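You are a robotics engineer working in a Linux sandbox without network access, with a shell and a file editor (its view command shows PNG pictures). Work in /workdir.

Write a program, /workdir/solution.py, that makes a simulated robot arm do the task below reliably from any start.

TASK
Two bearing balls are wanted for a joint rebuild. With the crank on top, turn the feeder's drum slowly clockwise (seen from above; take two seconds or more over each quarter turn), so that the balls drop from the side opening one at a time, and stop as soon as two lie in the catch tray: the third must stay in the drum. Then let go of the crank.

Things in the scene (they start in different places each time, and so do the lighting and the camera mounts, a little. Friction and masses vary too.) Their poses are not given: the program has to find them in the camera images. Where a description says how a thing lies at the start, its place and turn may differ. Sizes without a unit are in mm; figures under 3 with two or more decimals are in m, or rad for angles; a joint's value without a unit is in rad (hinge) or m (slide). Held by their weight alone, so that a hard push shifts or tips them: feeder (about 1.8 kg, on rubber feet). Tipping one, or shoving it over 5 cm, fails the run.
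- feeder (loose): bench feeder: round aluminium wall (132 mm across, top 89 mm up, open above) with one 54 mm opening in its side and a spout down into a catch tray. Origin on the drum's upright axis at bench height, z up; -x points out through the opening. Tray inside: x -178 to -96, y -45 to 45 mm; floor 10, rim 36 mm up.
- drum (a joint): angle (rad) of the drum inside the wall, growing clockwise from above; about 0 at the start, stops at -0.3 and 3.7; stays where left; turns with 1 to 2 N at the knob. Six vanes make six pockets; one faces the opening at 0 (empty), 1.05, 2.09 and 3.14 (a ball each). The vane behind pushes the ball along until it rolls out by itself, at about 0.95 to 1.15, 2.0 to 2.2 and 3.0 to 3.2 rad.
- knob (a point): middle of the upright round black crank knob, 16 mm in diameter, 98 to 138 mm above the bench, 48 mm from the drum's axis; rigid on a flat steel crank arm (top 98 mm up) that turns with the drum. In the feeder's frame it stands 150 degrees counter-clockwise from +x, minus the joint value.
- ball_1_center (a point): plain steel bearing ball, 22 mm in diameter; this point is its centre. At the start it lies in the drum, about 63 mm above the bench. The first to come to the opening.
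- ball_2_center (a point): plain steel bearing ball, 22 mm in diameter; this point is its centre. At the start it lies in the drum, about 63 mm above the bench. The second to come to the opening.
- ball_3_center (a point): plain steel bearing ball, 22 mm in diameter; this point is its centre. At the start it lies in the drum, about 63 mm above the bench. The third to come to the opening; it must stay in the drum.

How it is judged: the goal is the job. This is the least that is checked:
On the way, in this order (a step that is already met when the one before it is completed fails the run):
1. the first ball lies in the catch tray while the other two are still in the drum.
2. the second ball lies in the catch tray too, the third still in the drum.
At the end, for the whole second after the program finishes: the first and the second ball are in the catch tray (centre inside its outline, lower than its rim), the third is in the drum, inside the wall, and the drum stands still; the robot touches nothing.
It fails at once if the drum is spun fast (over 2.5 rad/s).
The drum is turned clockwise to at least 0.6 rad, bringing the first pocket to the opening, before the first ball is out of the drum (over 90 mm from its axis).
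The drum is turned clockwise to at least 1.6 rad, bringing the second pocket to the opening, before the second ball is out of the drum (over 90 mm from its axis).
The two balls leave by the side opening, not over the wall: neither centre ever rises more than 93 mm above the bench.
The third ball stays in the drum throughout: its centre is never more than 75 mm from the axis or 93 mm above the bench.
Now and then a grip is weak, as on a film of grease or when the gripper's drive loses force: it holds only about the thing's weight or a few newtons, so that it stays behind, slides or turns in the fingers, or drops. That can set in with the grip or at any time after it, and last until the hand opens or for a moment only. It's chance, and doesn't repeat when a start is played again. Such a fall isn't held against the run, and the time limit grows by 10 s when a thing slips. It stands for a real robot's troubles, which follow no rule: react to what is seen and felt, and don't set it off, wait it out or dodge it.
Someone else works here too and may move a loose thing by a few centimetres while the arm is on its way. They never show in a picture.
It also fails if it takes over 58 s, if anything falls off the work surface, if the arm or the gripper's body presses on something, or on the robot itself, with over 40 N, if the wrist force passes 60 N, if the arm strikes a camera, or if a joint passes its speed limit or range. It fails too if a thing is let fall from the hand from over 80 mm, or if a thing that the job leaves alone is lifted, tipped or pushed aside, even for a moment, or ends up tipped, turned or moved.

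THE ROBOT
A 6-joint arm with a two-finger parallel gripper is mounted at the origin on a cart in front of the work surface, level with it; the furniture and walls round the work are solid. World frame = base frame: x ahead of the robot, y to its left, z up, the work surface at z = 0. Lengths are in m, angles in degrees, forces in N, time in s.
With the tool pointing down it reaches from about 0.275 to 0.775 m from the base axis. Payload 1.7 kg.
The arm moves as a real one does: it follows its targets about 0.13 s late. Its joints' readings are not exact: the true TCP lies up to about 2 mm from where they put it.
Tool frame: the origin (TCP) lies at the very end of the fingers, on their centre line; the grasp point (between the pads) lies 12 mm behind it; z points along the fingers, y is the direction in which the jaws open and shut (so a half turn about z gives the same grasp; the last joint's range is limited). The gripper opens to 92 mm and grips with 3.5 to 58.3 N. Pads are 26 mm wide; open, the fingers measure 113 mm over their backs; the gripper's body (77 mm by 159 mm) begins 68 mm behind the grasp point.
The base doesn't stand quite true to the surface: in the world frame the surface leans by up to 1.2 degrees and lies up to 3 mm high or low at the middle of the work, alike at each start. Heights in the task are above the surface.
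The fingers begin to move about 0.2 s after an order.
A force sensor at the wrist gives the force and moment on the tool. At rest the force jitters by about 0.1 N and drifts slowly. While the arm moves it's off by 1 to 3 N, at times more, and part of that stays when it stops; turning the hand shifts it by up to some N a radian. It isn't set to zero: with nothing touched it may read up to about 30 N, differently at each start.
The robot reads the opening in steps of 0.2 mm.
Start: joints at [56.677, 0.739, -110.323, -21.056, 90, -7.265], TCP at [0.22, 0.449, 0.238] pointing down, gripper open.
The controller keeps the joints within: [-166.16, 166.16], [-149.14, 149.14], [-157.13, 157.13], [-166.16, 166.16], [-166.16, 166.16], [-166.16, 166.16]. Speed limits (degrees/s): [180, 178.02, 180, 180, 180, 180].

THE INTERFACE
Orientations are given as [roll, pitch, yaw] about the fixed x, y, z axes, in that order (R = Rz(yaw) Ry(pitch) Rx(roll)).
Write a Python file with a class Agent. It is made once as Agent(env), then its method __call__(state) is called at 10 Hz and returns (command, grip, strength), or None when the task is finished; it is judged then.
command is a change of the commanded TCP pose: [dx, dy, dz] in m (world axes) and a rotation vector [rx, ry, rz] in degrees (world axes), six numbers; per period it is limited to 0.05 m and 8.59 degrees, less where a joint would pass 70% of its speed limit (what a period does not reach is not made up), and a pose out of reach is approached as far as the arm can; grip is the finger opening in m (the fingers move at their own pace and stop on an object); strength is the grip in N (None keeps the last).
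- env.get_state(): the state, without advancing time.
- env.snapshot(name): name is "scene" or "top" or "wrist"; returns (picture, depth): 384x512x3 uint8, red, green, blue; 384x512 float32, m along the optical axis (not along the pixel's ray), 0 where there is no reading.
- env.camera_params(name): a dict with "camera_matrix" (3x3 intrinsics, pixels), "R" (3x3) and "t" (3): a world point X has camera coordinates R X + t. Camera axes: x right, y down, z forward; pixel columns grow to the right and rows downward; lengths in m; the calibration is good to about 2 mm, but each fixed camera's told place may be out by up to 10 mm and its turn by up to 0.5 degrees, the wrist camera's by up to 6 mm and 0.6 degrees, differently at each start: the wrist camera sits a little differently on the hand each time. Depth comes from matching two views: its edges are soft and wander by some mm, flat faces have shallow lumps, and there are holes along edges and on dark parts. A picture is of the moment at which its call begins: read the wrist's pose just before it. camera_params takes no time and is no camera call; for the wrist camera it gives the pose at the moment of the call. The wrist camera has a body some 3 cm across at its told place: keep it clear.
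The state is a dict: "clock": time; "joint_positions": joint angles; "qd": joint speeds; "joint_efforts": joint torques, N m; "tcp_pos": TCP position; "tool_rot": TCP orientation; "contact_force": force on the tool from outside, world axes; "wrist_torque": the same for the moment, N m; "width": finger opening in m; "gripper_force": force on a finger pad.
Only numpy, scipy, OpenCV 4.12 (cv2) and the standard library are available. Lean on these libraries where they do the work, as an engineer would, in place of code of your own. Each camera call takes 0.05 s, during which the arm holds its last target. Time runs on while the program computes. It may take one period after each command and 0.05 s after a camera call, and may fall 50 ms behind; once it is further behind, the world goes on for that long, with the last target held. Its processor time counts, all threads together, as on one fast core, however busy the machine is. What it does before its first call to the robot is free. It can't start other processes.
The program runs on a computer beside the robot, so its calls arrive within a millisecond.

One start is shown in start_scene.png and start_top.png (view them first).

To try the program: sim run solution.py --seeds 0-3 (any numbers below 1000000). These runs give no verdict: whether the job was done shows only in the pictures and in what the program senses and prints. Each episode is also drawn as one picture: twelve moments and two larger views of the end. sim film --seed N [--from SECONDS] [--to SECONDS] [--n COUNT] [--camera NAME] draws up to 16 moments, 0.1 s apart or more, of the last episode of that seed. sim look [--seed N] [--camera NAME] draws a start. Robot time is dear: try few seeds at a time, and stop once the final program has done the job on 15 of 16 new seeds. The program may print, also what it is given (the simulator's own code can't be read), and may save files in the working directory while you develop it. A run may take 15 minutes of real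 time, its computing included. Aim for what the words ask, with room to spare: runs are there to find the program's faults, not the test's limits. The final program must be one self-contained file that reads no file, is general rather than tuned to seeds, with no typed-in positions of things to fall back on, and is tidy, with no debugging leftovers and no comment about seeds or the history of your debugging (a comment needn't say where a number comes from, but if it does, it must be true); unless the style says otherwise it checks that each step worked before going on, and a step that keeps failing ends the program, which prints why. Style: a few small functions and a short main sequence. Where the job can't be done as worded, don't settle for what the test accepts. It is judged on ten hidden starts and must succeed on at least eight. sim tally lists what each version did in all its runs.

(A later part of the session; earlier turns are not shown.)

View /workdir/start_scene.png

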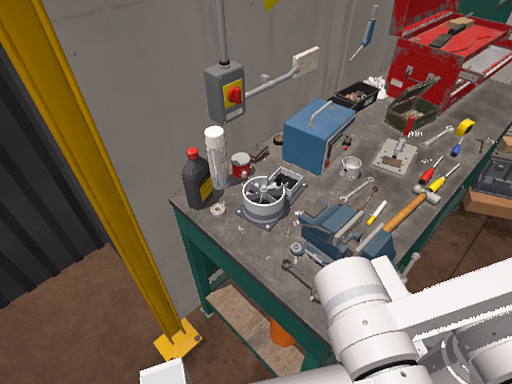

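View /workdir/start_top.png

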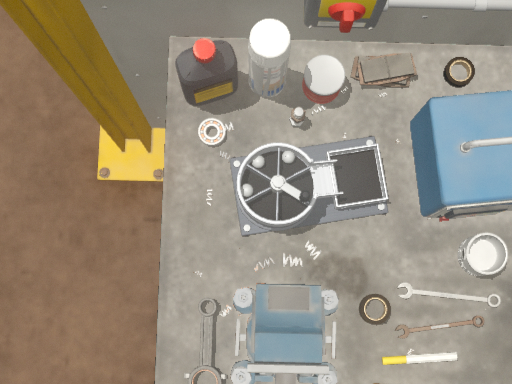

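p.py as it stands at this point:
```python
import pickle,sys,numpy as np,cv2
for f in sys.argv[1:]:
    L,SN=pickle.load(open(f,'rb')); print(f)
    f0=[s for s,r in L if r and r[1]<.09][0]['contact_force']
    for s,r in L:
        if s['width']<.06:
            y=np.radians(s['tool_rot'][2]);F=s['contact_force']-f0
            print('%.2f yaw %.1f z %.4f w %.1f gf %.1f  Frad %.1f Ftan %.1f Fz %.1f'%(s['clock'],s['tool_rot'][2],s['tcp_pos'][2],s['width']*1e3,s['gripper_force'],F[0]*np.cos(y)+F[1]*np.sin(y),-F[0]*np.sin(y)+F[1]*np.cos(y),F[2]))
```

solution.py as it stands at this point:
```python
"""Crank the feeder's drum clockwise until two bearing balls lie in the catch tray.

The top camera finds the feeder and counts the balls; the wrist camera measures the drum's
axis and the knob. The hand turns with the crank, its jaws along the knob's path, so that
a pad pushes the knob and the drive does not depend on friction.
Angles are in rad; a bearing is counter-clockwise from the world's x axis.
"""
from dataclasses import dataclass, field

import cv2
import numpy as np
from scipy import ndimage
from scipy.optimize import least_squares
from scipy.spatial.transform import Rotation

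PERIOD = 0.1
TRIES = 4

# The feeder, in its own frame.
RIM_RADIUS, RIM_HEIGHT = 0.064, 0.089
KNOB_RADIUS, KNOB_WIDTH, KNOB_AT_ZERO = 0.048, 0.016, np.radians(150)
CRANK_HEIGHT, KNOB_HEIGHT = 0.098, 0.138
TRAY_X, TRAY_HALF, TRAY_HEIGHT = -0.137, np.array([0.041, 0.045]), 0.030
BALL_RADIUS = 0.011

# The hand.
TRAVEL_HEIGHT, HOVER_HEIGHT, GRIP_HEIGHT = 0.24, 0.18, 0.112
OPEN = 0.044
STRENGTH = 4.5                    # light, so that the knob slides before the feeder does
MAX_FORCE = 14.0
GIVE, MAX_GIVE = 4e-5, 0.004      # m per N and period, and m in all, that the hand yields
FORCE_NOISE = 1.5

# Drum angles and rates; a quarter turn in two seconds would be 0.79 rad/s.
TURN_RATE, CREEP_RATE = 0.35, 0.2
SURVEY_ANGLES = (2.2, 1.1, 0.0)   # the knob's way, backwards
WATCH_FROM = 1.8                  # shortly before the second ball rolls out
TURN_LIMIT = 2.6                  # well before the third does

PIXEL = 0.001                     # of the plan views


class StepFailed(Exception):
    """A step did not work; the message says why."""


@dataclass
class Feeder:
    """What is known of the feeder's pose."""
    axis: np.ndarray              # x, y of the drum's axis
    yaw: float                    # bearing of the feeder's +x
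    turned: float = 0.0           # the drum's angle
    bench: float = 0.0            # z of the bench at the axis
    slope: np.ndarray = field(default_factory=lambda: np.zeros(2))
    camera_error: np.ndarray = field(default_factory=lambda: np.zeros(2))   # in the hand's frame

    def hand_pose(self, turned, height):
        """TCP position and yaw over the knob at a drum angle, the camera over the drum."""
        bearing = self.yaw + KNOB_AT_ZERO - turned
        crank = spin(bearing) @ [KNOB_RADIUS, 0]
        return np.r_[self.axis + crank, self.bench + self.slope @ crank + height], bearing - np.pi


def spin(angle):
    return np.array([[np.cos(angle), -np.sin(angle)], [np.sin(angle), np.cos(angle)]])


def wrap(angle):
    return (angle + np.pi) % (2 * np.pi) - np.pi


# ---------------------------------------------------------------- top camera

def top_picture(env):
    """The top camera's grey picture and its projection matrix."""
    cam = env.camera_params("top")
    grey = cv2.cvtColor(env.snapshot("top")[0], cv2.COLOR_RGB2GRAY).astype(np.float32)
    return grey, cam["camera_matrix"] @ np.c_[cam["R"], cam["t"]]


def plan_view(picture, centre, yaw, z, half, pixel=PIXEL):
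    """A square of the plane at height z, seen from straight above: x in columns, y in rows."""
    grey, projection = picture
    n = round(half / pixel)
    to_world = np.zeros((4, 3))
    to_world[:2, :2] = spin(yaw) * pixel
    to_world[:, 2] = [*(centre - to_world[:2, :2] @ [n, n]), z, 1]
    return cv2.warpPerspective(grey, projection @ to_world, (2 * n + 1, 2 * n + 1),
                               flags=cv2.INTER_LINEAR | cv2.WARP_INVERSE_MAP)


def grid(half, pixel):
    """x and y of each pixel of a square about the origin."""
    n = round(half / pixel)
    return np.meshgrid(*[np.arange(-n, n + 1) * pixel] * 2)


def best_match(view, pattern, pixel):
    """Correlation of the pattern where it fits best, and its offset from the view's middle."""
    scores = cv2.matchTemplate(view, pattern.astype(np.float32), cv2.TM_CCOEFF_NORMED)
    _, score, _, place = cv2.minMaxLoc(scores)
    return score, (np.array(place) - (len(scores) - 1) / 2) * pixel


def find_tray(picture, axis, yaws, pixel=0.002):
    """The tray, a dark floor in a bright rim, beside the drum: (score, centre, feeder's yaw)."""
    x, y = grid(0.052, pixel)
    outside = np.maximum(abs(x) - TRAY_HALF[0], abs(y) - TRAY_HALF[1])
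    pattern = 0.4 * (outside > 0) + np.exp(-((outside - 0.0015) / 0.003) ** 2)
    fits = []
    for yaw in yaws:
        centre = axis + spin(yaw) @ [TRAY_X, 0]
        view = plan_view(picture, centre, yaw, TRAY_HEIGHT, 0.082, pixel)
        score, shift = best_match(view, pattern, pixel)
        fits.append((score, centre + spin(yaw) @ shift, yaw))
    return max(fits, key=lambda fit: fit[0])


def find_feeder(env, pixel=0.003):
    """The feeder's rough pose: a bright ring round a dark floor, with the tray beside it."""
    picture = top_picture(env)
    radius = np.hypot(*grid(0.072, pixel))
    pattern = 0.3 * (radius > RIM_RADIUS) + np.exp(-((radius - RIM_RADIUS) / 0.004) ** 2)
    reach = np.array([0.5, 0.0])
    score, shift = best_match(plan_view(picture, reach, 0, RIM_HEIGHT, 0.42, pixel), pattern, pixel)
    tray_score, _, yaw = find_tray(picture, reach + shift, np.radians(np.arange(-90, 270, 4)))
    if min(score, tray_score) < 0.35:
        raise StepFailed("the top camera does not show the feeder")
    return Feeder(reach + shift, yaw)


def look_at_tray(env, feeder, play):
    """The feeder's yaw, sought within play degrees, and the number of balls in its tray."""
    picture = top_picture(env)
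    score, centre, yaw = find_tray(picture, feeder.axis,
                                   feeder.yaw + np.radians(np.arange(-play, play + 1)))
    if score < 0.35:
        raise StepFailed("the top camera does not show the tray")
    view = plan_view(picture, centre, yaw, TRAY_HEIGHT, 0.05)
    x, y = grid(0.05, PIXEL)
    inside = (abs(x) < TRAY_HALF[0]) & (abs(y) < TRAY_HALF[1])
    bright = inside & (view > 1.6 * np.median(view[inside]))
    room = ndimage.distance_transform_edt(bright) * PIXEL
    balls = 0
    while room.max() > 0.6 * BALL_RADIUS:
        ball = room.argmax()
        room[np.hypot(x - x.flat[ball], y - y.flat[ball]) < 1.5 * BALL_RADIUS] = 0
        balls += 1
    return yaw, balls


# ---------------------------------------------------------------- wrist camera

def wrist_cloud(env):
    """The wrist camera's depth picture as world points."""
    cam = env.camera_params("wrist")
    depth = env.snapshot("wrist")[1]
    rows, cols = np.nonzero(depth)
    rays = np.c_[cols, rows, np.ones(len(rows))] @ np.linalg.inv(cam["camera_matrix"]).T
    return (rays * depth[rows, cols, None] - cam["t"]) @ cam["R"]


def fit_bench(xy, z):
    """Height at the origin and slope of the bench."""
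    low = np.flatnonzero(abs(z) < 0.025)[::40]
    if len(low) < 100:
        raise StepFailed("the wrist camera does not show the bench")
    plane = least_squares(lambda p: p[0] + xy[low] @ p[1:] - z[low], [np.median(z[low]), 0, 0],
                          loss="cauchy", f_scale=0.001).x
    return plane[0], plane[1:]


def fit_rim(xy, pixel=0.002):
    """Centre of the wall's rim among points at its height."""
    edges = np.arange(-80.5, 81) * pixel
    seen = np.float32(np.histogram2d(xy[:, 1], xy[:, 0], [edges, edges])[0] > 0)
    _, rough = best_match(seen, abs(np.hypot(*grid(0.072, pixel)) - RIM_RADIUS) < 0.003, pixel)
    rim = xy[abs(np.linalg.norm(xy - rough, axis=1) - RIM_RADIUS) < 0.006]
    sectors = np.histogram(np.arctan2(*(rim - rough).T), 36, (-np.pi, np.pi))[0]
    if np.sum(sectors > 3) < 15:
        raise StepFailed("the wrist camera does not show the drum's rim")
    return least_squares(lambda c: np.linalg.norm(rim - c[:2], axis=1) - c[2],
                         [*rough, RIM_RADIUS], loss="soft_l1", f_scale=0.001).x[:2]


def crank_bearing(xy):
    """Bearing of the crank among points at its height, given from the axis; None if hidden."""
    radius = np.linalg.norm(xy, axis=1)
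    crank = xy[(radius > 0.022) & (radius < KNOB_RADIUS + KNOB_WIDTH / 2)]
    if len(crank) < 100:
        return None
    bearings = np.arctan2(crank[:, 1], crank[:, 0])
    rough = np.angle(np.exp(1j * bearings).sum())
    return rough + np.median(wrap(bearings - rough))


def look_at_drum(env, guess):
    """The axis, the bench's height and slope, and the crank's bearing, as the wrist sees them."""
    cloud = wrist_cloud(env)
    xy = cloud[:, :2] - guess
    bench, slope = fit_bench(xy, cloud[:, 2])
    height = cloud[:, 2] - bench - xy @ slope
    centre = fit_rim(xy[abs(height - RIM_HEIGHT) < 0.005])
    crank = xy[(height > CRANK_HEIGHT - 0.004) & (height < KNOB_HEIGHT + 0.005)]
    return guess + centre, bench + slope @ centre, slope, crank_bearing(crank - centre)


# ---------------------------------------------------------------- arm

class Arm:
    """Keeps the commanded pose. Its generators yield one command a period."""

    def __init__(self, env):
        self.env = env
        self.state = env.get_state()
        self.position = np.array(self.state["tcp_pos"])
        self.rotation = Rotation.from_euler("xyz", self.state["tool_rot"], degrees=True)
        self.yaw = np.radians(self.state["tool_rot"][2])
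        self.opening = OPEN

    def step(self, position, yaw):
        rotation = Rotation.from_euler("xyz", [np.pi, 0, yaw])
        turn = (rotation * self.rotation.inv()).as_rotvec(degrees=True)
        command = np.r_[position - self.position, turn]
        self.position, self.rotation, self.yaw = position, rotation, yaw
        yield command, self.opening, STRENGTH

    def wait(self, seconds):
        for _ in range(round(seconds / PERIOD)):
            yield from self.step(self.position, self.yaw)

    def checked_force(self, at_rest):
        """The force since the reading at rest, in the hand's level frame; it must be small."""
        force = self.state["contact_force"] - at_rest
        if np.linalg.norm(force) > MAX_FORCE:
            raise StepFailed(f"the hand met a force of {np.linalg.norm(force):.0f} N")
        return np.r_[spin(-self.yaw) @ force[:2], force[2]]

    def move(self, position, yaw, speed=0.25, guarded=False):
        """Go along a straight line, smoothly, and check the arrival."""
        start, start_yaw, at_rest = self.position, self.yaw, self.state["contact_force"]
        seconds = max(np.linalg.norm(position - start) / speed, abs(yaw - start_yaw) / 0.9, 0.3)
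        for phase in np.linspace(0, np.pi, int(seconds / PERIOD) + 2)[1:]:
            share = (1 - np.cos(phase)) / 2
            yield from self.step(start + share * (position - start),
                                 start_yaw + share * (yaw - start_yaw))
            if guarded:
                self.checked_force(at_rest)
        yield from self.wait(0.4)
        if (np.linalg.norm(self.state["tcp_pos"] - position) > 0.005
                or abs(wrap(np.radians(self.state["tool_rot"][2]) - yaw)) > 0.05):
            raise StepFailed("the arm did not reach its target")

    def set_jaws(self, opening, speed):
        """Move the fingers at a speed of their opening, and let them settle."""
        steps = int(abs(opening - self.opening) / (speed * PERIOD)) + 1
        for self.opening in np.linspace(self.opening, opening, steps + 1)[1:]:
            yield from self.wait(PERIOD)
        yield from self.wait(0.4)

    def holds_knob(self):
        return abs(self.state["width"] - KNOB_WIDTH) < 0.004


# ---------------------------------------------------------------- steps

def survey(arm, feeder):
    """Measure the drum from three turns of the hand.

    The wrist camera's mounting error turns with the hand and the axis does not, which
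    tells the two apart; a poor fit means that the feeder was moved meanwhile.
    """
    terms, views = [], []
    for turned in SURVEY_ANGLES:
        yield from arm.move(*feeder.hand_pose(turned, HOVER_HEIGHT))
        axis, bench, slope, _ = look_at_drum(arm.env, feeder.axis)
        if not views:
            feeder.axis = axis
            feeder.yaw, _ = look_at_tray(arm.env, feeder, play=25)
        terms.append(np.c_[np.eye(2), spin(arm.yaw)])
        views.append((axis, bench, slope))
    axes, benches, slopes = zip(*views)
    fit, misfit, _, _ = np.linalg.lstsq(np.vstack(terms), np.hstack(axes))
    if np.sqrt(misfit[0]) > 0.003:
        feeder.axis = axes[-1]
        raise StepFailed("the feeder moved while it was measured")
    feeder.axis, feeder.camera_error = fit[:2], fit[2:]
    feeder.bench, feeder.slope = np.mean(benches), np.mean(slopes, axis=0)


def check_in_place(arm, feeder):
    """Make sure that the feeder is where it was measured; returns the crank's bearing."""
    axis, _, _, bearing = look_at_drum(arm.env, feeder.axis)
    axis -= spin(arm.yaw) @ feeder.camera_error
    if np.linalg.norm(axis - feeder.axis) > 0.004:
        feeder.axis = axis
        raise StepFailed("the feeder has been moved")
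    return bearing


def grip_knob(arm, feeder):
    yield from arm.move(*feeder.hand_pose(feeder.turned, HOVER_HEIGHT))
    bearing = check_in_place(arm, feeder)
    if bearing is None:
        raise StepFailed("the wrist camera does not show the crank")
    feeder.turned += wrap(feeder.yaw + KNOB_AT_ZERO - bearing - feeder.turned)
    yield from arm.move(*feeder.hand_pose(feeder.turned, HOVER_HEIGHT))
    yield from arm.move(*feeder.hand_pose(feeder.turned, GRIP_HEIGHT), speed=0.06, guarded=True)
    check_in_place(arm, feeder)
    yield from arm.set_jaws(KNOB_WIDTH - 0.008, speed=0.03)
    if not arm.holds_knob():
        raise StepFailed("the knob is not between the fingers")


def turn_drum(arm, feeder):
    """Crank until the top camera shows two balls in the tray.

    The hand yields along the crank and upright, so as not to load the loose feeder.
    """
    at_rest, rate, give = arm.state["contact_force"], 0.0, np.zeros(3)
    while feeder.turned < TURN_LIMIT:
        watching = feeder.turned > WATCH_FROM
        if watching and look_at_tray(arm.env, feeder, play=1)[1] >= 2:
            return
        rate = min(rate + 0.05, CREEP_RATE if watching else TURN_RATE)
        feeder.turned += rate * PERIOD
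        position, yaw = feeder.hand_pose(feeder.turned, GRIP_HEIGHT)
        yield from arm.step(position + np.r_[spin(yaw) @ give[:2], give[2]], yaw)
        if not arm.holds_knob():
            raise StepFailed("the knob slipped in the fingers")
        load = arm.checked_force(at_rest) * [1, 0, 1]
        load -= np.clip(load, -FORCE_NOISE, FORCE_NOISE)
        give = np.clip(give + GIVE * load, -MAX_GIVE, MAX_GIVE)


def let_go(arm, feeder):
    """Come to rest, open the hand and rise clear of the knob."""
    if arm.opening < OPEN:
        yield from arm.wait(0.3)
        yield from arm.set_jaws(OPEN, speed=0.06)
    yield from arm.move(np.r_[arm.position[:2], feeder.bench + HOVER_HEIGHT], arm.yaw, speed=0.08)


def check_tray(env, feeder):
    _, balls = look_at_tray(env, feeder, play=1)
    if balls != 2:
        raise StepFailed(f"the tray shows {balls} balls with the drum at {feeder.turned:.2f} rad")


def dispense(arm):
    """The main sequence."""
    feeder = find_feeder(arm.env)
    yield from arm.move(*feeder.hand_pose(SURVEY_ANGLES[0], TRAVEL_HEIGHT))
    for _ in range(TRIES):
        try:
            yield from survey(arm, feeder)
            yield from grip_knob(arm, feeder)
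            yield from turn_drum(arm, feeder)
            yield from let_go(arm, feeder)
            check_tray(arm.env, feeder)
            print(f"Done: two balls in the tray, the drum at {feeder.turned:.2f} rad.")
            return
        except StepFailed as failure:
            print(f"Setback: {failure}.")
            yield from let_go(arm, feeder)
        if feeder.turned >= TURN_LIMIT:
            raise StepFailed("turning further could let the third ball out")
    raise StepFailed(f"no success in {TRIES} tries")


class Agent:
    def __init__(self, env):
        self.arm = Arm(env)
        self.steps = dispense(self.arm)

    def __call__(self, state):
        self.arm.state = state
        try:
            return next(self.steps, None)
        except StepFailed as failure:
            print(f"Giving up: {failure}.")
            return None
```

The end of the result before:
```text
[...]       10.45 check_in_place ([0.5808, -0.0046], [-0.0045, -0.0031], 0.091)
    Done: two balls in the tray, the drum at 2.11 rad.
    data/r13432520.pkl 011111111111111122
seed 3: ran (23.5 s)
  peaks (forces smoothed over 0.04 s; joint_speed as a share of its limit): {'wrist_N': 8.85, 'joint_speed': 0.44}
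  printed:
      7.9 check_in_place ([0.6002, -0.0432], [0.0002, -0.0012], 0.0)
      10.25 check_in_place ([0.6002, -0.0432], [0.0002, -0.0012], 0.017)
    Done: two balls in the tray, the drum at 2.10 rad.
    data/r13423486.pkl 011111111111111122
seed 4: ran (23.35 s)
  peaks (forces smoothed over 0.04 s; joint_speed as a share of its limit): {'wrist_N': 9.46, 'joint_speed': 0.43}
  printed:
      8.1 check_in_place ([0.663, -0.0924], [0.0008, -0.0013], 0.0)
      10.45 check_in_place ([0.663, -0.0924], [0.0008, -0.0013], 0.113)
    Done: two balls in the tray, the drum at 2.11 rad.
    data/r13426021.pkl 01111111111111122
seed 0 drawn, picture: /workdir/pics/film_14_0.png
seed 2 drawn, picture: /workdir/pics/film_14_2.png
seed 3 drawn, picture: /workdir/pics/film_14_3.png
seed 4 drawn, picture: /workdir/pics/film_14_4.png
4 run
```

```bash
cd /workdir; python3 p.py data/r13425567.pkl data/r13432520.pkl | awk '$9>0 || NF==1' | head -130 | cut -d' ' -f1,3,5,7,11-
```

```text
data/r13425567.pkl
11.75 63.6 0.1211 15.8 Frad -0.4 Ftan 0.4 Fz 1.8
11.85 63.6 0.1210 15.8 Frad -0.4 Ftan 0.6 Fz 1.8
11.95 63.6 0.1211 15.8 Frad -0.3 Ftan 0.5 Fz 1.6
12.05 63.6 0.1210 15.8 Frad -0.4 Ftan 0.7 Fz 1.8
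12.15 63.6 0.1210 15.8 Frad -0.3 Ftan 0.5 Fz 1.8
12.25 63.6 0.1211 15.8 Frad -0.2 Ftan 0.8 Fz 1.6
12.35 63.4 0.1210 15.8 Frad -0.3 Ftan 0.9 Fz 3.1
12.45 62.9 0.1209 15.8 Frad -0.5 Ftan 1.3 Fz 7.1
12.55 62.0 0.1207 15.8 Frad 0.4 Ftan -0.6 Fz 9.3
12.65 61.0 0.1207 15.8 Frad 1.9 Ftan -0.7 Fz 8.9
12.75 59.6 0.1207 15.8 Frad 3.3 Ftan -0.5 Fz 8.0
12.85 57.9 0.1207 15.8 Frad 5.0 Ftan -0.9 Fz 6.5
12.95 55.9 0.1207 15.8 Frad 7.2 Ftan -1.3 Fz 5.9
13.05 53.9 0.1207 15.8 Frad 9.1 Ftan -1.6 Fz 4.5
13.15 51.9 0.1206 15.8 Frad 8.1 Ftan -1.6 Fz 4.5
13.25 49.9 0.1206 15.8 Frad 6.5 Ftan -1.2 Fz 4.5
13.35 47.8 0.1206 15.8 Frad 5.4 Ftan -1.2 Fz 5.0
13.45 45.8 0.1206 15.8 Frad 4.8 Ftan -0.4 Fz 5.2
13.55 43.8 0.1206 15.8 Frad 4.1 Ftan -0.6 Fz 4.7
13.65 41.8 0.1206 15.8 Frad 3.1 Ftan -0.5 Fz 4.5
13.75 39.7 0.1206 15.8 Frad 2.6 Ftan -0.5 Fz 4.8
13.85 37.7 0.1206 15.8 Frad 1.9 Ftan -0.6 Fz 4.9
13.95 35.7 0.1205 15.8 Frad 0.8 Ftan -0.4 Fz 4.9
14.05 33.7 0.1205 15.8 Frad 1.0 Ftan -0.3 Fz 4.7
14.15 31.7 0.1205 15.8 Frad 0.8 Ftan -0.1 Fz 4.7
14.25 29.7 0.1205 15.8 Frad 0.2 Ftan -0.8 Fz 4.7
14.35 27.7 0.1205 15.8 Frad 0.1 Ftan -0.8 Fz 4.7
14.45 25.6 0.1204 15.8 Frad -0.4 Ftan -0.7 Fz 4.4
14.55 23.6 0.1204 15.8 Frad -0.5 Ftan -0.8 Fz 4.5
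14.65 21.6 0.1204 15.8 Frad -1.0 Ftan -1.1 Fz 4.6
14.75 19.6 0.1204 15.8 Frad -1.2 Ftan -1.3 Fz 4.6
14.85 17.6 0.1204 15.8 Frad -1.6 Ftan -1.3 Fz 4.4
14.95 15.6 0.1204 15.8 Frad -2.1 Ftan -1.5 Fz 4.5
15.05 13.6 0.1203 15.8 Frad -2.6 Ftan -1.8 Fz 5.2
15.15 11.6 0.1203 15.8 Frad -3.3 Ftan -1.4 Fz 4.9
15.25 9.5 0.1203 15.8 Frad -3.1 Ftan -1.7 Fz 5.1
15.35 7.5 0.1203 15.8 Frad -3.7 Ftan -2.4 Fz 5.1
15.45 5.5 0.1203 15.8 Frad -3.8 Ftan -2.1 Fz 5.5
15.55 3.5 0.1203 15.8 Frad -4.2 Ftan -3.0 Fz 4.8
15.65 1.5 0.1202 15.8 Frad -4.2 Ftan -3.1 Fz 5.3
15.75 -0.5 0.1202 15.8 Frad -4.7 Ftan -2.9 Fz 5.6
15.85 -2.5 0.1201 15.8 Frad -5.2 Ftan -2.6 Fz 5.6
15.95 -4.5 0.1201 15.8 Frad -5.3 Ftan -2.6 Fz 5.4
16.05 -6.5 0.1201 15.8 Frad -5.4 Ftan -3.2 Fz 5.4
16.15 -8.5 0.1200 15.8 Frad -5.6 Ftan -3.0 Fz 5.3
16.25 -10.5 0.1200 15.8 Frad -5.4 Ftan -3.3 Fz 5.3
16.35 -12.5 0.1200 15.8 Frad -5.5 Ftan -3.2 Fz 5.1
16.45 -14.5 0.1199 15.8 Frad -6.1 Ftan -3.3 Fz 4.8
16.55 -16.5 0.1199 15.8 Frad -6.3 Ftan -3.0 Fz 4.4
16.65 -18.5 0.1199 15.8 Frad -4.7 Ftan -3.1 Fz 3.2
16.75 -20.5 0.1199 15.8 Frad -1.6 Ftan -2.4 Fz 1.2
16.85 -22.5 0.1199 15.8 Frad 3.6 Ftan -1.8 Fz -1.5
16.95 -24.5 0.1200 15.8 Frad 7.6 Ftan -1.3 Fz -6.6
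17.05 -26.5 0.1201 15.8 Frad 6.0 Ftan -1.7 Fz -7.7
17.15 -28.5 0.1200 15.8 Frad -3.1 Ftan -2.7 Fz -1.6
17.25 -30.5 0.1199 15.8 Frad -7.1 Ftan -3.8 Fz 1.8
17.35 -32.5 0.1199 15.8 Frad -7.4 Ftan -3.8 Fz 1.6
17.45 -34.5 0.1198 15.8 Frad -7.1 Ftan -3.7 Fz 1.5
17.55 -36.5 0.1198 15.8 Frad -6.7 Ftan -3.2 Fz 0.9
17.65 -38.5 0.1197 15.8 Frad -6.5 Ftan -3.3 Fz 0.9
17.75 -40.5 0.1197 15.8 Frad -6.4 Ftan -3.6 Fz 1.1
17.85 -42.5 0.1197 15.8 Frad -6.0 Ftan -3.0 Fz 0.6
17.95 -44.5 0.1196 15.8 Frad -6.4 Ftan -3.1 Fz 1.4
18.05 -46.5 0.1196 15.8 Frad -5.7 Ftan -3.3 Fz 0.9
18.15 -48.5 0.1196 15.8 Frad -5.8 Ftan -3.6 Fz 0.7
18.25 -50.5 0.1196 15.8 Frad -5.4 Ftan -3.8 Fz 0.4
18.40 -52.8 0.1195 15.8 Frad -5.2 Ftan -2.9 Fz 0.8
18.55 -54.1 0.1195 15.8 Frad -4.8 Ftan -2.9 Fz 0.4
18.70 -55.2 0.1195 15.8 Frad -4.3 Ftan -2.7 Fz -0.0
18.85 -56.4 0.1195 15.8 Frad -4.5 Ftan -2.8 Fz -0.0
19.00 -57.5 0.1195 15.8 Frad -4.0 Ftan -3.2 Fz -0.0
19.15 -58.7 0.1195 15.8 Frad -4.1 Ftan -3.0 Fz 0.2
19.30 -59.8 0.1195 15.8 Frad -4.3 Ftan -3.1 Fz -0.0
19.45 -61.0 0.1194 15.8 Frad -4.3 Ftan -2.9 Fz -0.1
19.60 -62.1 0.1194 15.8 Frad -4.0 Ftan -2.5 Fz -0.2
19.75 -63.3 0.1194 15.8 Frad -3.9 Ftan -3.0 Fz -0.2
19.90 -64.4 0.1194 15.8 Frad -3.9 Ftan -3.3 Fz -0.2
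20.05 -65.5 0.1194 15.8 Frad -3.7 Ftan -2.9 Fz -0.4
20.20 -66.7 0.1193 15.8 Frad -3.5 Ftan -2.7 Fz -0.0
20.35 -67.8 0.1193 15.8 Frad -3.7 Ftan -2.8 Fz -0.1
20.50 -69.0 0.1193 15.8 Frad -3.5 Ftan -2.7 Fz -0.2
20.65 -70.1 0.1193 15.8 Frad -3.5 Ftan -2.6 Fz -0.2
20.80 -71.3 0.1193 15.8 Frad -3.4 Ftan -2.6 Fz 0.1
20.95 -72.2 0.1193 15.8 Frad -3.3 Ftan -2.6 Fz -0.1
21.05 -72.4 0.1193 15.8 Frad -3.4 Ftan -2.5 Fz -0.2
21.15 -72.4 0.1193 15.8 Frad -3.4 Ftan -2.3 Fz -0.3
21.25 -72.4 0.1193 15.8 Frad -3.3 Ftan -2.4 Fz -0.4
21.35 -72.4 0.1193 15.8 Frad -3.2 Ftan -2.5 Fz -0.3
21.45 -72.4 0.1193 15.8 Frad -3.2 Ftan -2.3 Fz -0.2
data/r13432520.pkl
11.65 50.8 0.1158 15.8 Frad -2.1 Ftan -0.4 Fz 0.9
11.75 50.8 0.1158 15.8 Frad -1.9 Ftan -0.5 Fz 0.8
11.85 50.8 0.1158 15.8 Frad -1.8 Ftan -0.4 Fz 0.9
11.95 50.8 0.1158 15.8 Frad -1.9 Ftan -0.5 Fz 0.9
12.05 50.8 0.1158 15.8 Frad -1.9 Ftan -0.5 Fz 0.8
12.15 50.7 0.1158 15.8 Frad -1.7 Ftan -0.3 Fz 0.9
12.25 50.5 0.1158 15.8 Frad -1.4 Ftan -1.1 Fz 1.9
12.35 49.9 0.1157 15.8 Frad -2.3 Ftan -0.8 Fz 5.6
12.45 49.1 0.1156 15.8 Frad -3.0 Ftan -1.1 Fz 8.5
12.55 48.0 0.1155 15.8 Frad -3.4 Ftan -1.4 Fz 8.7
12.65 46.7 0.1155 15.8 Frad -2.7 Ftan -1.5 Fz 7.9
12.75 45.0 0.1155 15.8 Frad -1.6 Ftan -2.1 Fz 6.7
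12.85 43.1 0.1155 15.8 Frad -1.3 Ftan -1.8 Fz 6.0
12.95 41.1 0.1155 15.8 Frad -1.3 Ftan -2.8 Fz 5.0
13.05 39.1 0.1155 15.8 Frad -0.6 Ftan -2.4 Fz 4.5
13.15 37.1 0.1155 15.8 Frad -0.5 Ftan -2.8 Fz 4.2
13.25 35.1 0.1155 15.8 Frad -0.5 Ftan -2.0 Fz 4.2
13.35 33.1 0.1155 15.8 Frad -0.6 Ftan -2.5 Fz 3.2
13.45 31.1 0.1155 15.8 Frad -0.8 Ftan -2.3 Fz 3.6
13.55 29.1 0.1154 15.8 Frad -0.7 Ftan -2.2 Fz 3.4
13.65 27.1 0.1154 15.8 Frad -0.6 Ftan -2.5 Fz 3.9
13.75 25.1 0.1154 15.8 Frad -0.7 Ftan -2.4 Fz 3.3
13.85 23.1 0.1154 15.8 Frad -0.8 Ftan -2.6 Fz 3.3
13.95 21.1 0.1154 15.8 Frad -0.8 Ftan -2.0 Fz 3.5
14.05 19.1 0.1153 15.8 Frad -0.5 Ftan -2.0 Fz 3.7
14.15 17.1 0.1153 15.8 Frad -0.6 Ftan -2.1 Fz 3.6
14.25 15.1 0.1153 15.8 Frad -0.6 Ftan -1.9 Fz 3.2
14.35 13.1 0.1153 15.8 Frad -0.8 Ftan -2.0 Fz 3.2
14.45 11.1 0.1153 16.0 Frad -0.8 Ftan -1.8 Fz 3.4
14.55 9.1 0.1152 16.0 Frad -1.2 Ftan -1.6 Fz 3.0
14.65 7.1 0.1152 16.0 Frad -0.9 Ftan -1.5 Fz 3.6
14.75 5.1 0.1152 16.0 Frad -0.9 Ftan -1.8 Fz 3.7
14.85 3.1 0.1151 16.0 Frad -1.1 Ftan -1.5 Fz 3.1
14.95 1.1 0.1151 16.0 Frad -1.2 Ftan -1.7 Fz 3.3
15.05 -0.9 0.1151 16.0 Frad -1.1 Ftan -1.5 Fz 3.3
15.15 -2.9 0.1151 16.0 Frad -0.2 Ftan -1.2 Fz 2.4
15.25 -4.9 0.1151 16.0 Frad 2.1 Ftan -1.1 Fz 0.1
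15.35 -6.9 0.1151 16.0 Frad 5.5 Ftan -0.9 Fz -2.1
15.45 -9.0 0.1151 16.0 Frad 5.3 Ftan -1.0 Fz -1.6
```

```bash
cd /workdir; sed -i 's/^STRENGTH = 4.5/STRENGTH = 4.0/' solution.py
cat >> hook.txt <<'E'
_ct=check_tray
def check_tray(e,f):
    a,_,_,b=look_at_drum(e,f.axis); y=np.radians(_E.get_state()['tool_rot'][2])
    print('  end: axis shift mm',((a-spin(y)@f.camera_error-f.axis)*1e3).round(1),'drum seen',round(float(wrap(f.yaw+KNOB_AT_ZERO-b)),2),'yaw',round(np.degrees(f.yaw)))
    _ct(e,f)
E
cat solution.py hook.txt > dbg.py; sim run dbg.py --seeds 5-10 | grep -v drawn
```

```text
seed 5: ran (23.1 s)
  peaks (forces smoothed over 0.04 s; joint_speed as a share of its limit): {'wrist_N': 8.55, 'joint_speed': 0.44}
  printed:
      8.1 check_in_place ([0.5954, -0.1225], [0.004, -0.0034], 0.0)
      10.45 check_in_place ([0.5954, -0.1225], [0.004, -0.0034], 0.196)
      end: axis shift mm [-0.  0.] drum seen 2.09 yaw 93
    Done: two balls in the tray, the drum at 2.09 rad.
    data/r13495210.pkl 01111111111111122
seed 6: ran (23.15 s)
  peaks (forces smoothed over 0.04 s; joint_speed as a share of its limit): {'wrist_N': 8.82, 'joint_speed': 0.44}
  printed:
      8.0 check_in_place ([0.6326, -0.0633], [-0.0007, -0.003], 0.0)
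      10.35 check_in_place ([0.6326, -0.0633], [-0.0007, -0.003], 0.199)
      end: axis shift mm [-0.2 -0.2] drum seen 2.11 yaw 98
    Done: two balls in the tray, the drum at 2.11 rad.
    data/r13496989.pkl 011111111111111122
seed 7: ran (23.65 s)
  peaks (forces smoothed over 0.04 s; joint_speed as a share of its limit): {'wrist_N': 8.74, 'joint_speed': 0.45}
  printed:
      8.1 check_in_place ([0.5962, -0.1011], [-0.0011, 0.0002], 0.0)
      10.45 check_in_place ([0.5962, -0.1011], [-0.0011, 0.0002], -0.026)
      end: axis shift mm [-0.2  0. ] drum seen 2.1 yaw 91
    Done: two balls in the tray, the drum at 2.09 rad.
    data/r13499856.pkl 0111111111111122
seed 8: ran (23.85 s)
  peaks (forces smoothed over 0.04 s; joint_speed as a share of its limit): {'wrist_N': 8.14, 'joint_speed': 0.45}
  printed:
      8.0 check_in_place ([0.6021, -0.0881], [-0.0017, -0.0005], 0.0)
      10.35 check_in_place ([0.6021, -0.0881], [-0.0017, -0.0005], -0.125)
      end: axis shift mm [-0.2 -0.1] drum seen 2.11 yaw 115
    Done: two balls in the tray, the drum at 2.09 rad.
    data/r13511382.pkl 0111111111111122
seed 9: ran (23.2 s)
  peaks (forces smoothed over 0.04 s; joint_speed as a share of its limit): {'wrist_N': 8.57, 'joint_speed': 0.46}
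  printed:
      8.0 check_in_place ([0.5843, -0.0884], [0.0006, -0.0042], 0.0)
      10.35 check_in_place ([0.5843, -0.0884], [0.0006, -0.0042], 0.132)
      end: axis shift mm [-0.2 -0.1] drum seen 2.11 yaw 115
    Done: two balls in the tray, the drum at 2.09 rad.
    data/r13534925.pkl 01111111111111122
seed 10: ran (23.55 s)
  peaks (forces smoothed over 0.04 s; joint_speed as a share of its limit): {'wrist_N': 8.09, 'joint_speed': 0.45}
  printed:
      8.1 check_in_place ([0.6167, -0.1063], [-0.0035, 0.0027], 0.0)
      10.45 check_in_place ([0.6167, -0.1063], [-0.0035, 0.0027], 0.091)
      end: axis shift mm [ 0.1 -0. ] drum seen 2.08 yaw 88
    Done: two balls in the tray, the drum at 2.11 rad.
    data/r13524347.pkl 011111111111111122
6 run
```

```bash
cd /workdir; cat > t2.py <<'E'
import pickle,glob,sys,numpy as np,cv2, solution as S
from scipy import ndimage
class Env:
    def __init__(s,sn): s.sn=sn
    def camera_params(s,n): return s.sn[2]
    def snapshot(s,n): return s.sn[3]
rows=[]
for fn in (sys.argv[1:] or sorted(glob.glob('data/r*.pkl'))):
    L,SN=pickle.load(open(fn,'rb')); T=[s for s in SN if s[1]=='top']
    f=S.find_feeder(Env(T[0])); row=[];msg=''
    for k in (0,1,3,-3,-2,-1):
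        p=S.top_picture(Env(T[k])); sc,c,y=S.find_tray(p,f.axis,f.yaw+np.radians(np.arange(-25,26)))
        if k==0:c0=c
        v=S.plan_view(p,c,y,S.TRAY_HEIGHT,.05); x,yy=S.grid(.05,.001); ins=(abs(x)<.041)&(abs(yy)<.045)
        b=ins&(v>1.6*np.median(v[ins])); room=ndimage.distance_transform_edt(b); pk=[]
        for _ in range(3):
            i=room.argmax();pk.append(round(float(room.max()),1));room[np.hypot(x-x.flat[i],yy-yy.flat[i])<.0165]=0
        if k in(1,3,-2,-1):msg+=f' | {sc:.2f} {pk}'
        im=cv2.cvtColor(v.astype(np.uint8),cv2.COLOR_GRAY2BGR); im[b,0]=0; row.append(im)
    print(fn[5:],'moved',((c-c0)*1e3).round(),'floor',round(np.median(v[ins])),msg); rows.append(np.vstack(row))
cv2.imwrite('pics/a.png',np.hstack(rows))
E
python3 t2.py
```

View /workdir/pics/a.png

```text
r13321009.pkl moved [-2.  0.] floor 53  | 0.81 [3.6, 3.6, 3.2] | 0.75 [10.8, 3.6, 3.2] | 0.69 [10.8, 10.8, 3.6] | 0.69 [10.8, 10.8, 3.6]
r13325278.pkl moved [0. 0.] floor 56  | 0.81 [4.0, 4.0, 3.6] | 0.76 [10.8, 4.0, 4.0] | 0.71 [11.2, 10.8, 4.0] | 0.71 [11.2, 10.8, 4.0]
r13423486.pkl moved [0. 0.] floor 53  | 0.81 [3.6, 3.2, 3.2] | 0.76 [10.8, 3.6, 3.2] | 0.71 [10.8, 10.4, 3.6] | 0.71 [10.8, 10.8, 3.6]
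r13425567.pkl moved [0. 0.] floor 56  | 0.81 [4.0, 4.0, 3.6] | 0.76 [10.8, 4.0, 4.0] | 0.71 [11.2, 11.0, 4.0] | 0.71 [11.2, 10.8, 4.0]
r13426021.pkl moved [0. 0.] floor 46  | 0.79 [4.0, 4.0, 4.0] | 0.74 [10.8, 4.0, 4.0] | 0.69 [11.0, 10.8, 4.0] | 0.69 [11.0, 10.6, 4.0]
r13432520.pkl moved [-2.  0.] floor 30  | 0.75 [5.0, 4.0, 4.0] | 0.67 [11.0, 3.2, 3.0] | 0.62 [11.2, 11.0, 3.6] | 0.61 [11.3, 11.2, 4.1]
r13495210.pkl moved [0. 0.] floor 45  | 0.78 [3.6, 3.2, 3.0] | 0.73 [11.0, 3.6, 3.2] | 0.68 [10.8, 10.6, 3.6] | 0.68 [10.8, 10.6, 3.2]
r13496989.pkl moved [0. 0.] floor 67  | 0.79 [3.0, 3.0, 2.2] | 0.73 [10.4, 3.0, 3.0] | 0.67 [10.4, 10.0, 3.0] | 0.67 [10.2, 10.0, 3.0]
r13499856.pkl moved [0. 0.] floor 44  | 0.80 [3.6, 3.0, 3.0] | 0.75 [10.8, 3.6, 3.2] | 0.70 [10.8, 10.6, 3.6] | 0.70 [11.0, 10.6, 3.6]
r13511382.pkl moved [0. 0.] floor 48  | 0.80 [4.0, 4.0, 4.0] | 0.75 [11.0, 4.0, 4.0] | 0.69 [11.0, 11.0, 4.0] | 0.69 [11.0, 10.8, 4.0]
r13524347.pkl moved [0. 0.] floor 55  | 0.83 [3.6, 3.6, 3.6] | 0.78 [10.8, 3.6, 3.6] | 0.74 [10.8, 10.8, 3.6] | 0.73 [10.8, 10.6, 3.6]
r13534925.pkl moved [0. 0.] floor 49  | 0.81 [4.0, 4.0, 3.6] | 0.75 [11.0, 4.0, 4.0] | 0.69 [11.0, 10.8, 4.0] | 0.69 [11.0, 11.0, 4.0]
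```

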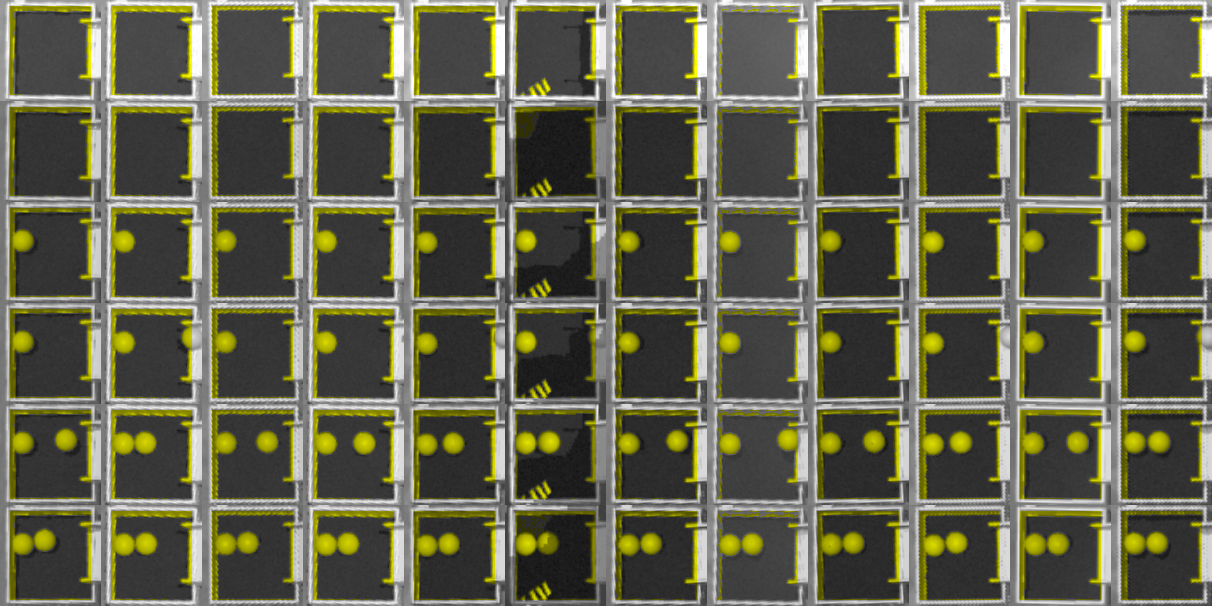

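```bash
cd /workdir; cat > t3.py <<'E'
import pickle,glob,sys,numpy as np,cv2, solution as S
from scipy import ndimage
class Env:
    def __init__(s,sn): s.sn=sn
    def camera_params(s,n): return s.sn[2]
    def snapshot(s,n): return s.sn[3]
x,yy=S.grid(.05,.001); ins=(abs(x)<.041)&(abs(yy)<.045)
for fn in (sys.argv[1:] or sorted(glob.glob('data/r*.pkl'))):
    L,SN=pickle.load(open(fn,'rb')); T=[s for s in SN if s[1]=='top']
    f=S.find_feeder(Env(T[0])); msg=''
    V=[]
    for k in (1,3,-2,-1):
        p=S.top_picture(Env(T[k])); sc,c,y=S.find_tray(p,f.axis,f.yaw+np.radians(np.arange(-25,26)))
        V.append(S.plan_view(p,c,y,S.TRAY_HEIGHT,.05))
    v=V[-1]; core=(abs(x)<.033)&(abs(yy)<.037)
    msg+=str(np.percentile(v[core],[2,20,50,70,90,97]).round())
    for th in (1.7,2.0,2.3,2.6):
        lo=99;hi=0
        for v,n in zip(V,(0,1,2,2)):
            b=ins&(v>th*ndimage.grey_opening(cv2.medianBlur(v,5),size=29)); room=ndimage.distance_transform_edt(b); pk=[]
            for _ in range(3):
                i=room.argmax();pk.append(round(float(room.max()),1));room[np.hypot(x-x.flat[i],yy-yy.flat[i])<.0165]=0
            lo=min([lo]+pk[:n]);hi=max([hi]+pk[n:])
        msg+=f' | {th}: {lo} {hi}'
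    print(fn[5:],msg)
E
python3 t3.py
```

```text
r13321009.pkl [ 37.  50.  52.  53. 139. 180.] | 1.7: 10.2 3.0 | 2.0: 9.0 3.0 | 2.3: 9.0 3.0 | 2.6: 8.2 3.0
r13325278.pkl [ 50.  54.  56.  57. 164. 193.] | 1.7: 9.5 4.0 | 2.0: 9.1 3.2 | 2.3: 9.0 3.0 | 2.6: 8.6 2.2
r13423486.pkl [ 48.  50.  52.  53. 143. 175.] | 1.7: 9.4 3.0 | 2.0: 9.0 3.0 | 2.3: 9.0 2.2 | 2.6: 8.2 2.0
r13425567.pkl [ 50.  54.  56.  57. 164. 193.] | 1.7: 9.5 4.0 | 2.0: 9.0 3.2 | 2.3: 9.0 3.0 | 2.6: 8.6 2.2
r13426021.pkl [ 40.  43.  45.  46. 139. 181.] | 1.7: 9.4 4.0 | 2.0: 9.0 3.2 | 2.3: 9.0 3.0 | 2.6: 8.1 2.0
r13432520.pkl [ 22.  26.  29.  32. 115. 185.] | 1.7: 10.6 4.1 | 2.0: 10.4 4.1 | 2.3: 9.8 4.1 | 2.6: 8.9 3.2
r13495210.pkl [ 37.  42.  44.  46. 135. 179.] | 1.7: 9.8 3.0 | 2.0: 9.2 3.0 | 2.3: 8.9 3.0 | 2.6: 8.5 2.8
r13496989.pkl [ 57.  63.  66.  68. 148. 189.] | 1.7: 8.9 3.0 | 2.0: 7.2 2.2 | 2.3: 5.0 2.0 | 2.6: 4.0 1.4
r13499856.pkl [ 39.  42.  44.  45. 135. 174.] | 1.7: 9.8 3.0 | 2.0: 9.0 3.0 | 2.3: 9.0 3.0 | 2.6: 8.9 2.0
r13511382.pkl [ 42.  46.  48.  49. 158. 195.] | 1.7: 9.5 3.2 | 2.0: 9.0 3.0 | 2.3: 8.9 2.8 | 2.6: 8.5 2.0
r13524347.pkl [ 44.  51.  54.  56. 147. 178.] | 1.7: 9.8 3.0 | 2.0: 9.0 3.0 | 2.3: 8.9 3.0 | 2.6: 8.0 3.0
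r13534925.pkl [ 33.  47.  49.  50. 143. 186.] | 1.7: 9.8 3.0 | 2.0: 9.0 3.0 | 2.3: 8.2 2.8 | 2.6: 8.0 2.0
```

```bash
cd /workdir; sed -i 's/for th in (1.7,2.0,2.3,2.6)/for th in (.07,.1,.14,.18,.22,.26)/; s/v>th\*ndimage.grey_opening(cv2.medianBlur(v,5),size=29)/ndimage.white_tophat(v,size=29)>th*v.max()/' t3.py; python3 t3.py
```

```text
r13321009.pkl [ 37.  50.  52.  53. 139. 180.] | 0.07: 11.4 9.0 | 0.1: 11.0 4.0 | 0.14: 11.0 4.0 | 0.18: 10.2 3.0 | 0.22: 10.0 3.0 | 0.26: 10.0 3.0
r13325278.pkl [ 50.  54.  56.  57. 164. 193.] | 0.07: 11.4 4.2 | 0.1: 11.3 4.0 | 0.14: 10.8 4.0 | 0.18: 10.4 4.0 | 0.22: 10.0 4.0 | 0.26: 9.5 3.6
r13423486.pkl [ 48.  50.  52.  53. 143. 175.] | 0.07: 11.0 3.6 | 0.1: 10.6 3.2 | 0.14: 10.2 3.0 | 0.18: 10.0 3.0 | 0.22: 9.8 3.0 | 0.26: 9.8 2.8
r13425567.pkl [ 50.  54.  56.  57. 164. 193.] | 0.07: 11.4 5.0 | 0.1: 11.3 4.0 | 0.14: 10.8 4.0 | 0.18: 10.4 4.0 | 0.22: 10.0 3.6 | 0.26: 9.5 3.6
r13426021.pkl [ 40.  43.  45.  46. 139. 181.] | 0.07: 10.8 4.0 | 0.1: 10.6 4.0 | 0.14: 10.3 4.0 | 0.18: 10.0 4.0 | 0.22: 9.8 4.0 | 0.26: 9.4 3.0
r13432520.pkl [ 22.  26.  29.  32. 115. 185.] | 0.07: 11.0 5.7 | 0.1: 11.0 4.1 | 0.14: 10.8 4.1 | 0.18: 10.4 3.6 | 0.22: 10.0 3.2 | 0.26: 9.5 3.0
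r13495210.pkl [ 37.  42.  44.  46. 135. 179.] | 0.07: 11.2 4.0 | 0.1: 10.8 3.6 | 0.14: 10.6 3.0 | 0.18: 10.3 3.0 | 0.22: 10.0 3.0 | 0.26: 9.8 3.0
r13496989.pkl [ 57.  63.  66.  68. 148. 189.] | 0.07: 11.0 4.0 | 0.1: 10.8 4.0 | 0.14: 10.4 4.0 | 0.18: 10.0 3.2 | 0.22: 9.8 3.0 | 0.26: 9.8 2.2
r13499856.pkl [ 39.  42.  44.  45. 135. 174.] | 0.07: 11.0 3.6 | 0.1: 10.8 3.2 | 0.14: 10.8 3.0 | 0.18: 10.2 3.0 | 0.22: 9.8 3.0 | 0.26: 9.5 3.0
r13511382.pkl [ 42.  46.  48.  49. 158. 195.] | 0.07: 11.2 4.0 | 0.1: 10.8 4.0 | 0.14: 10.6 3.2 | 0.18: 10.4 3.2 | 0.22: 10.3 3.0 | 0.26: 10.0 2.8
r13524347.pkl [ 44.  51.  54.  56. 147. 178.] | 0.07: 10.8 4.0 | 0.1: 10.8 4.0 | 0.14: 10.4 3.2 | 0.18: 9.8 3.0 | 0.22: 9.5 3.0 | 0.26: 9.4 3.0
r13534925.pkl [ 33.  47.  49.  50. 143. 186.] | 0.07: 11.3 4.0 | 0.1: 10.8 3.6 | 0.14: 10.8 3.2 | 0.18: 10.3 3.0 | 0.22: 10.0 3.0 | 0.26: 9.8 3.0
```

```bash
cd /workdir; python3 - <<'E'
s=open('solution.py').read()
def rep(a,b):
    global s
    assert s.count(a)==1,a
    s=s.replace(a,b)
rep('''    bright = inside & (view > 1.6 * np.median(view[inside]))
    room = ndimage.distance_transform_edt(bright) * PIXEL
''','''    contrast = ndimage.white_tophat(view, size=round(2.6 * BALL_RADIUS / PIXEL)) / view.max()
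    room = ndimage.distance_transform_edt(inside & (contrast > 0.17)) * PIXEL
''')
rep('''    """The feeder's yaw, sought within play degrees, and the number of balls in its tray."""''',
'''    """The feeder's yaw, sought within play degrees, and the number of balls in its tray.

    A ball is a thick patch brighter than the floor round it, in light or in shadow.
    """''')
rep('''class StepFailed(Exception):
    """A step did not work; the message says why."""
''','''class JobFailed(Exception):
    """The job cannot be finished; the message says why."""


class StepFailed(JobFailed):
    """A step did not work, but another try may."""
''')
rep("TRAVEL_HEIGHT, HOVER_HEIGHT, GRIP_HEIGHT = 0.24, 0.18, 0.112","TRAVEL_HEIGHT, HOVER_HEIGHT, READY_HEIGHT, GRIP_HEIGHT = 0.24, 0.18, 0.154, 0.112")
rep('''    yield from arm.move(*feeder.hand_pose(feeder.turned, HOVER_HEIGHT))
    yield from arm.move(*feeder.hand_pose(feeder.turned, GRIP_HEIGHT), speed=0.06, guarded=True)
''','''    yield from arm.move(*feeder.hand_pose(feeder.turned, READY_HEIGHT), speed=0.05)
    check_in_place(arm, feeder)
    yield from arm.move(*feeder.hand_pose(feeder.turned, GRIP_HEIGHT), speed=0.025, guarded=True)
''')
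rep('''def grip_knob(arm, feeder):
''','''def grip_knob(arm, feeder):
    """Come down round the knob, looking on the way, and close the jaws slowly."""
''')
rep('''    _, balls = look_at_tray(env, feeder, play=1)
    if balls != 2:
        raise StepFailed(f"the tray shows {balls} balls with the drum at {feeder.turned:.2f} rad")
''','''    """Make sure of two balls in the tray; with fewer, another try helps if the drum may go on."""
    _, balls = look_at_tray(env, feeder, play=1)
    if balls != 2:
        failure = StepFailed if balls < 2 and feeder.turned < TURN_LIMIT else JobFailed
        raise failure(f"the tray shows {balls} balls with the drum at {feeder.turned:.2f} rad")
''')
rep('''        if feeder.turned >= TURN_LIMIT:
            raise StepFailed("turning further could let the third ball out")
    raise StepFailed(f"no success''','''    raise JobFailed(f"no success''')
rep('''        except StepFailed as failure:
            print(f"Giving up''','''        except JobFailed as failure:
            print(f"Giving up''')
rep('''        raise StepFailed("the top camera does not show the feeder")''','''        raise JobFailed("the top camera does not show the feeder")''')
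open('solution.py','w').write(s)
E
cat > inj.txt <<'E'
# faults injected on the program's side: a stale feeder estimate, then jaws forced open mid-turn
_ff=find_feeder
def find_feeder(e):
    f=_ff(e); f.axis=f.axis+[-.03,.035]; f.yaw+=.25; return f
_sv=survey; _n=[0]
def survey(a,f):
    yield from _sv(a,f)
    _n[0]+=1
    if _n[0]==1: f.axis=f.axis+[.02,-.025]
_B=Agent
class Agent(_B):
    k=0
    def __call__(s,st):
        r=super().__call__(st)
        if r is not None and st['width']<.02 and st['tool_rot'][2]<5 and s.k==0: s.k=1
        if r is not None and 0<s.k<8:
            s.k+=1; r=(r[0],.04,r[2])
        return r
E
cat solution.py hook.txt inj.txt > dbg2.py; sim run dbg2.py --seeds 11-12
```

```text
seed 11: ran (47.25 s)
  peaks (forces smoothed over 0.04 s; joint_speed as a share of its limit): {'wrist_N': 9.06, 'joint_speed': 0.47}
  printed:
    Setback: the feeder has been moved.
      15.55 check_in_place ([0.5877, -0.109], [-0.005, -0.0043], 0.0)
      16.6 check_in_place ([0.5877, -0.109], [-0.005, -0.0043], -0.07)
      18.75 check_in_place ([0.5877, -0.109], [-0.005, -0.0043], -0.07)
    Setback: the knob slipped in the fingers.
      33.4 check_in_place ([0.5877, -0.1089], [-0.005, -0.0043], 1.015)
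      34.45 check_in_place ([0.5877, -0.1089], [-0.005, -0.0043], 0.922)
      36.6 check_in_place ([0.5877, -0.1089], [-0.005, -0.0043], 0.922)
      end: axis shift mm [ 0.  -0.1] drum seen 2.13 yaw 83
    Done: two balls in the tray, the drum at 2.11 rad.
    data/r13675625.pkl 0001111111111111122
seed 12: ran (47.25 s)
  peaks (forces smoothed over 0.04 s; joint_speed as a share of its limit): {'wrist_N': 9.11, 'joint_speed': 0.47}
  printed:
    Setback: the feeder has been moved.
      15.45 check_in_place ([0.5855, -0.0821], [0.0017, -0.0007], 0.0)
      16.5 check_in_place ([0.5855, -0.0821], [0.0017, -0.0007], -0.097)
      18.65 check_in_place ([0.5855, -0.0821], [0.0017, -0.0007], -0.097)
    Setback: the knob slipped in the fingers.
      33.6 check_in_place ([0.5855, -0.0822], [0.0017, -0.0007], 1.093)
      34.65 check_in_place ([0.5855, -0.0822], [0.0017, -0.0007], 0.982)
      36.8 check_in_place ([0.5855, -0.0822], [0.0017, -0.0007], 0.982)
      end: axis shift mm [ 0.  -0.1] drum seen 2.1 yaw 89
    Done: two balls in the tray, the drum at 2.10 rad.
    data/r13669529.pkl 0011111111111111122
seed 11 drawn, picture: /workdir/pics/film_22_11.png
seed 12 drawn, picture: /workdir/pics/film_22_12.png
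2 run
```

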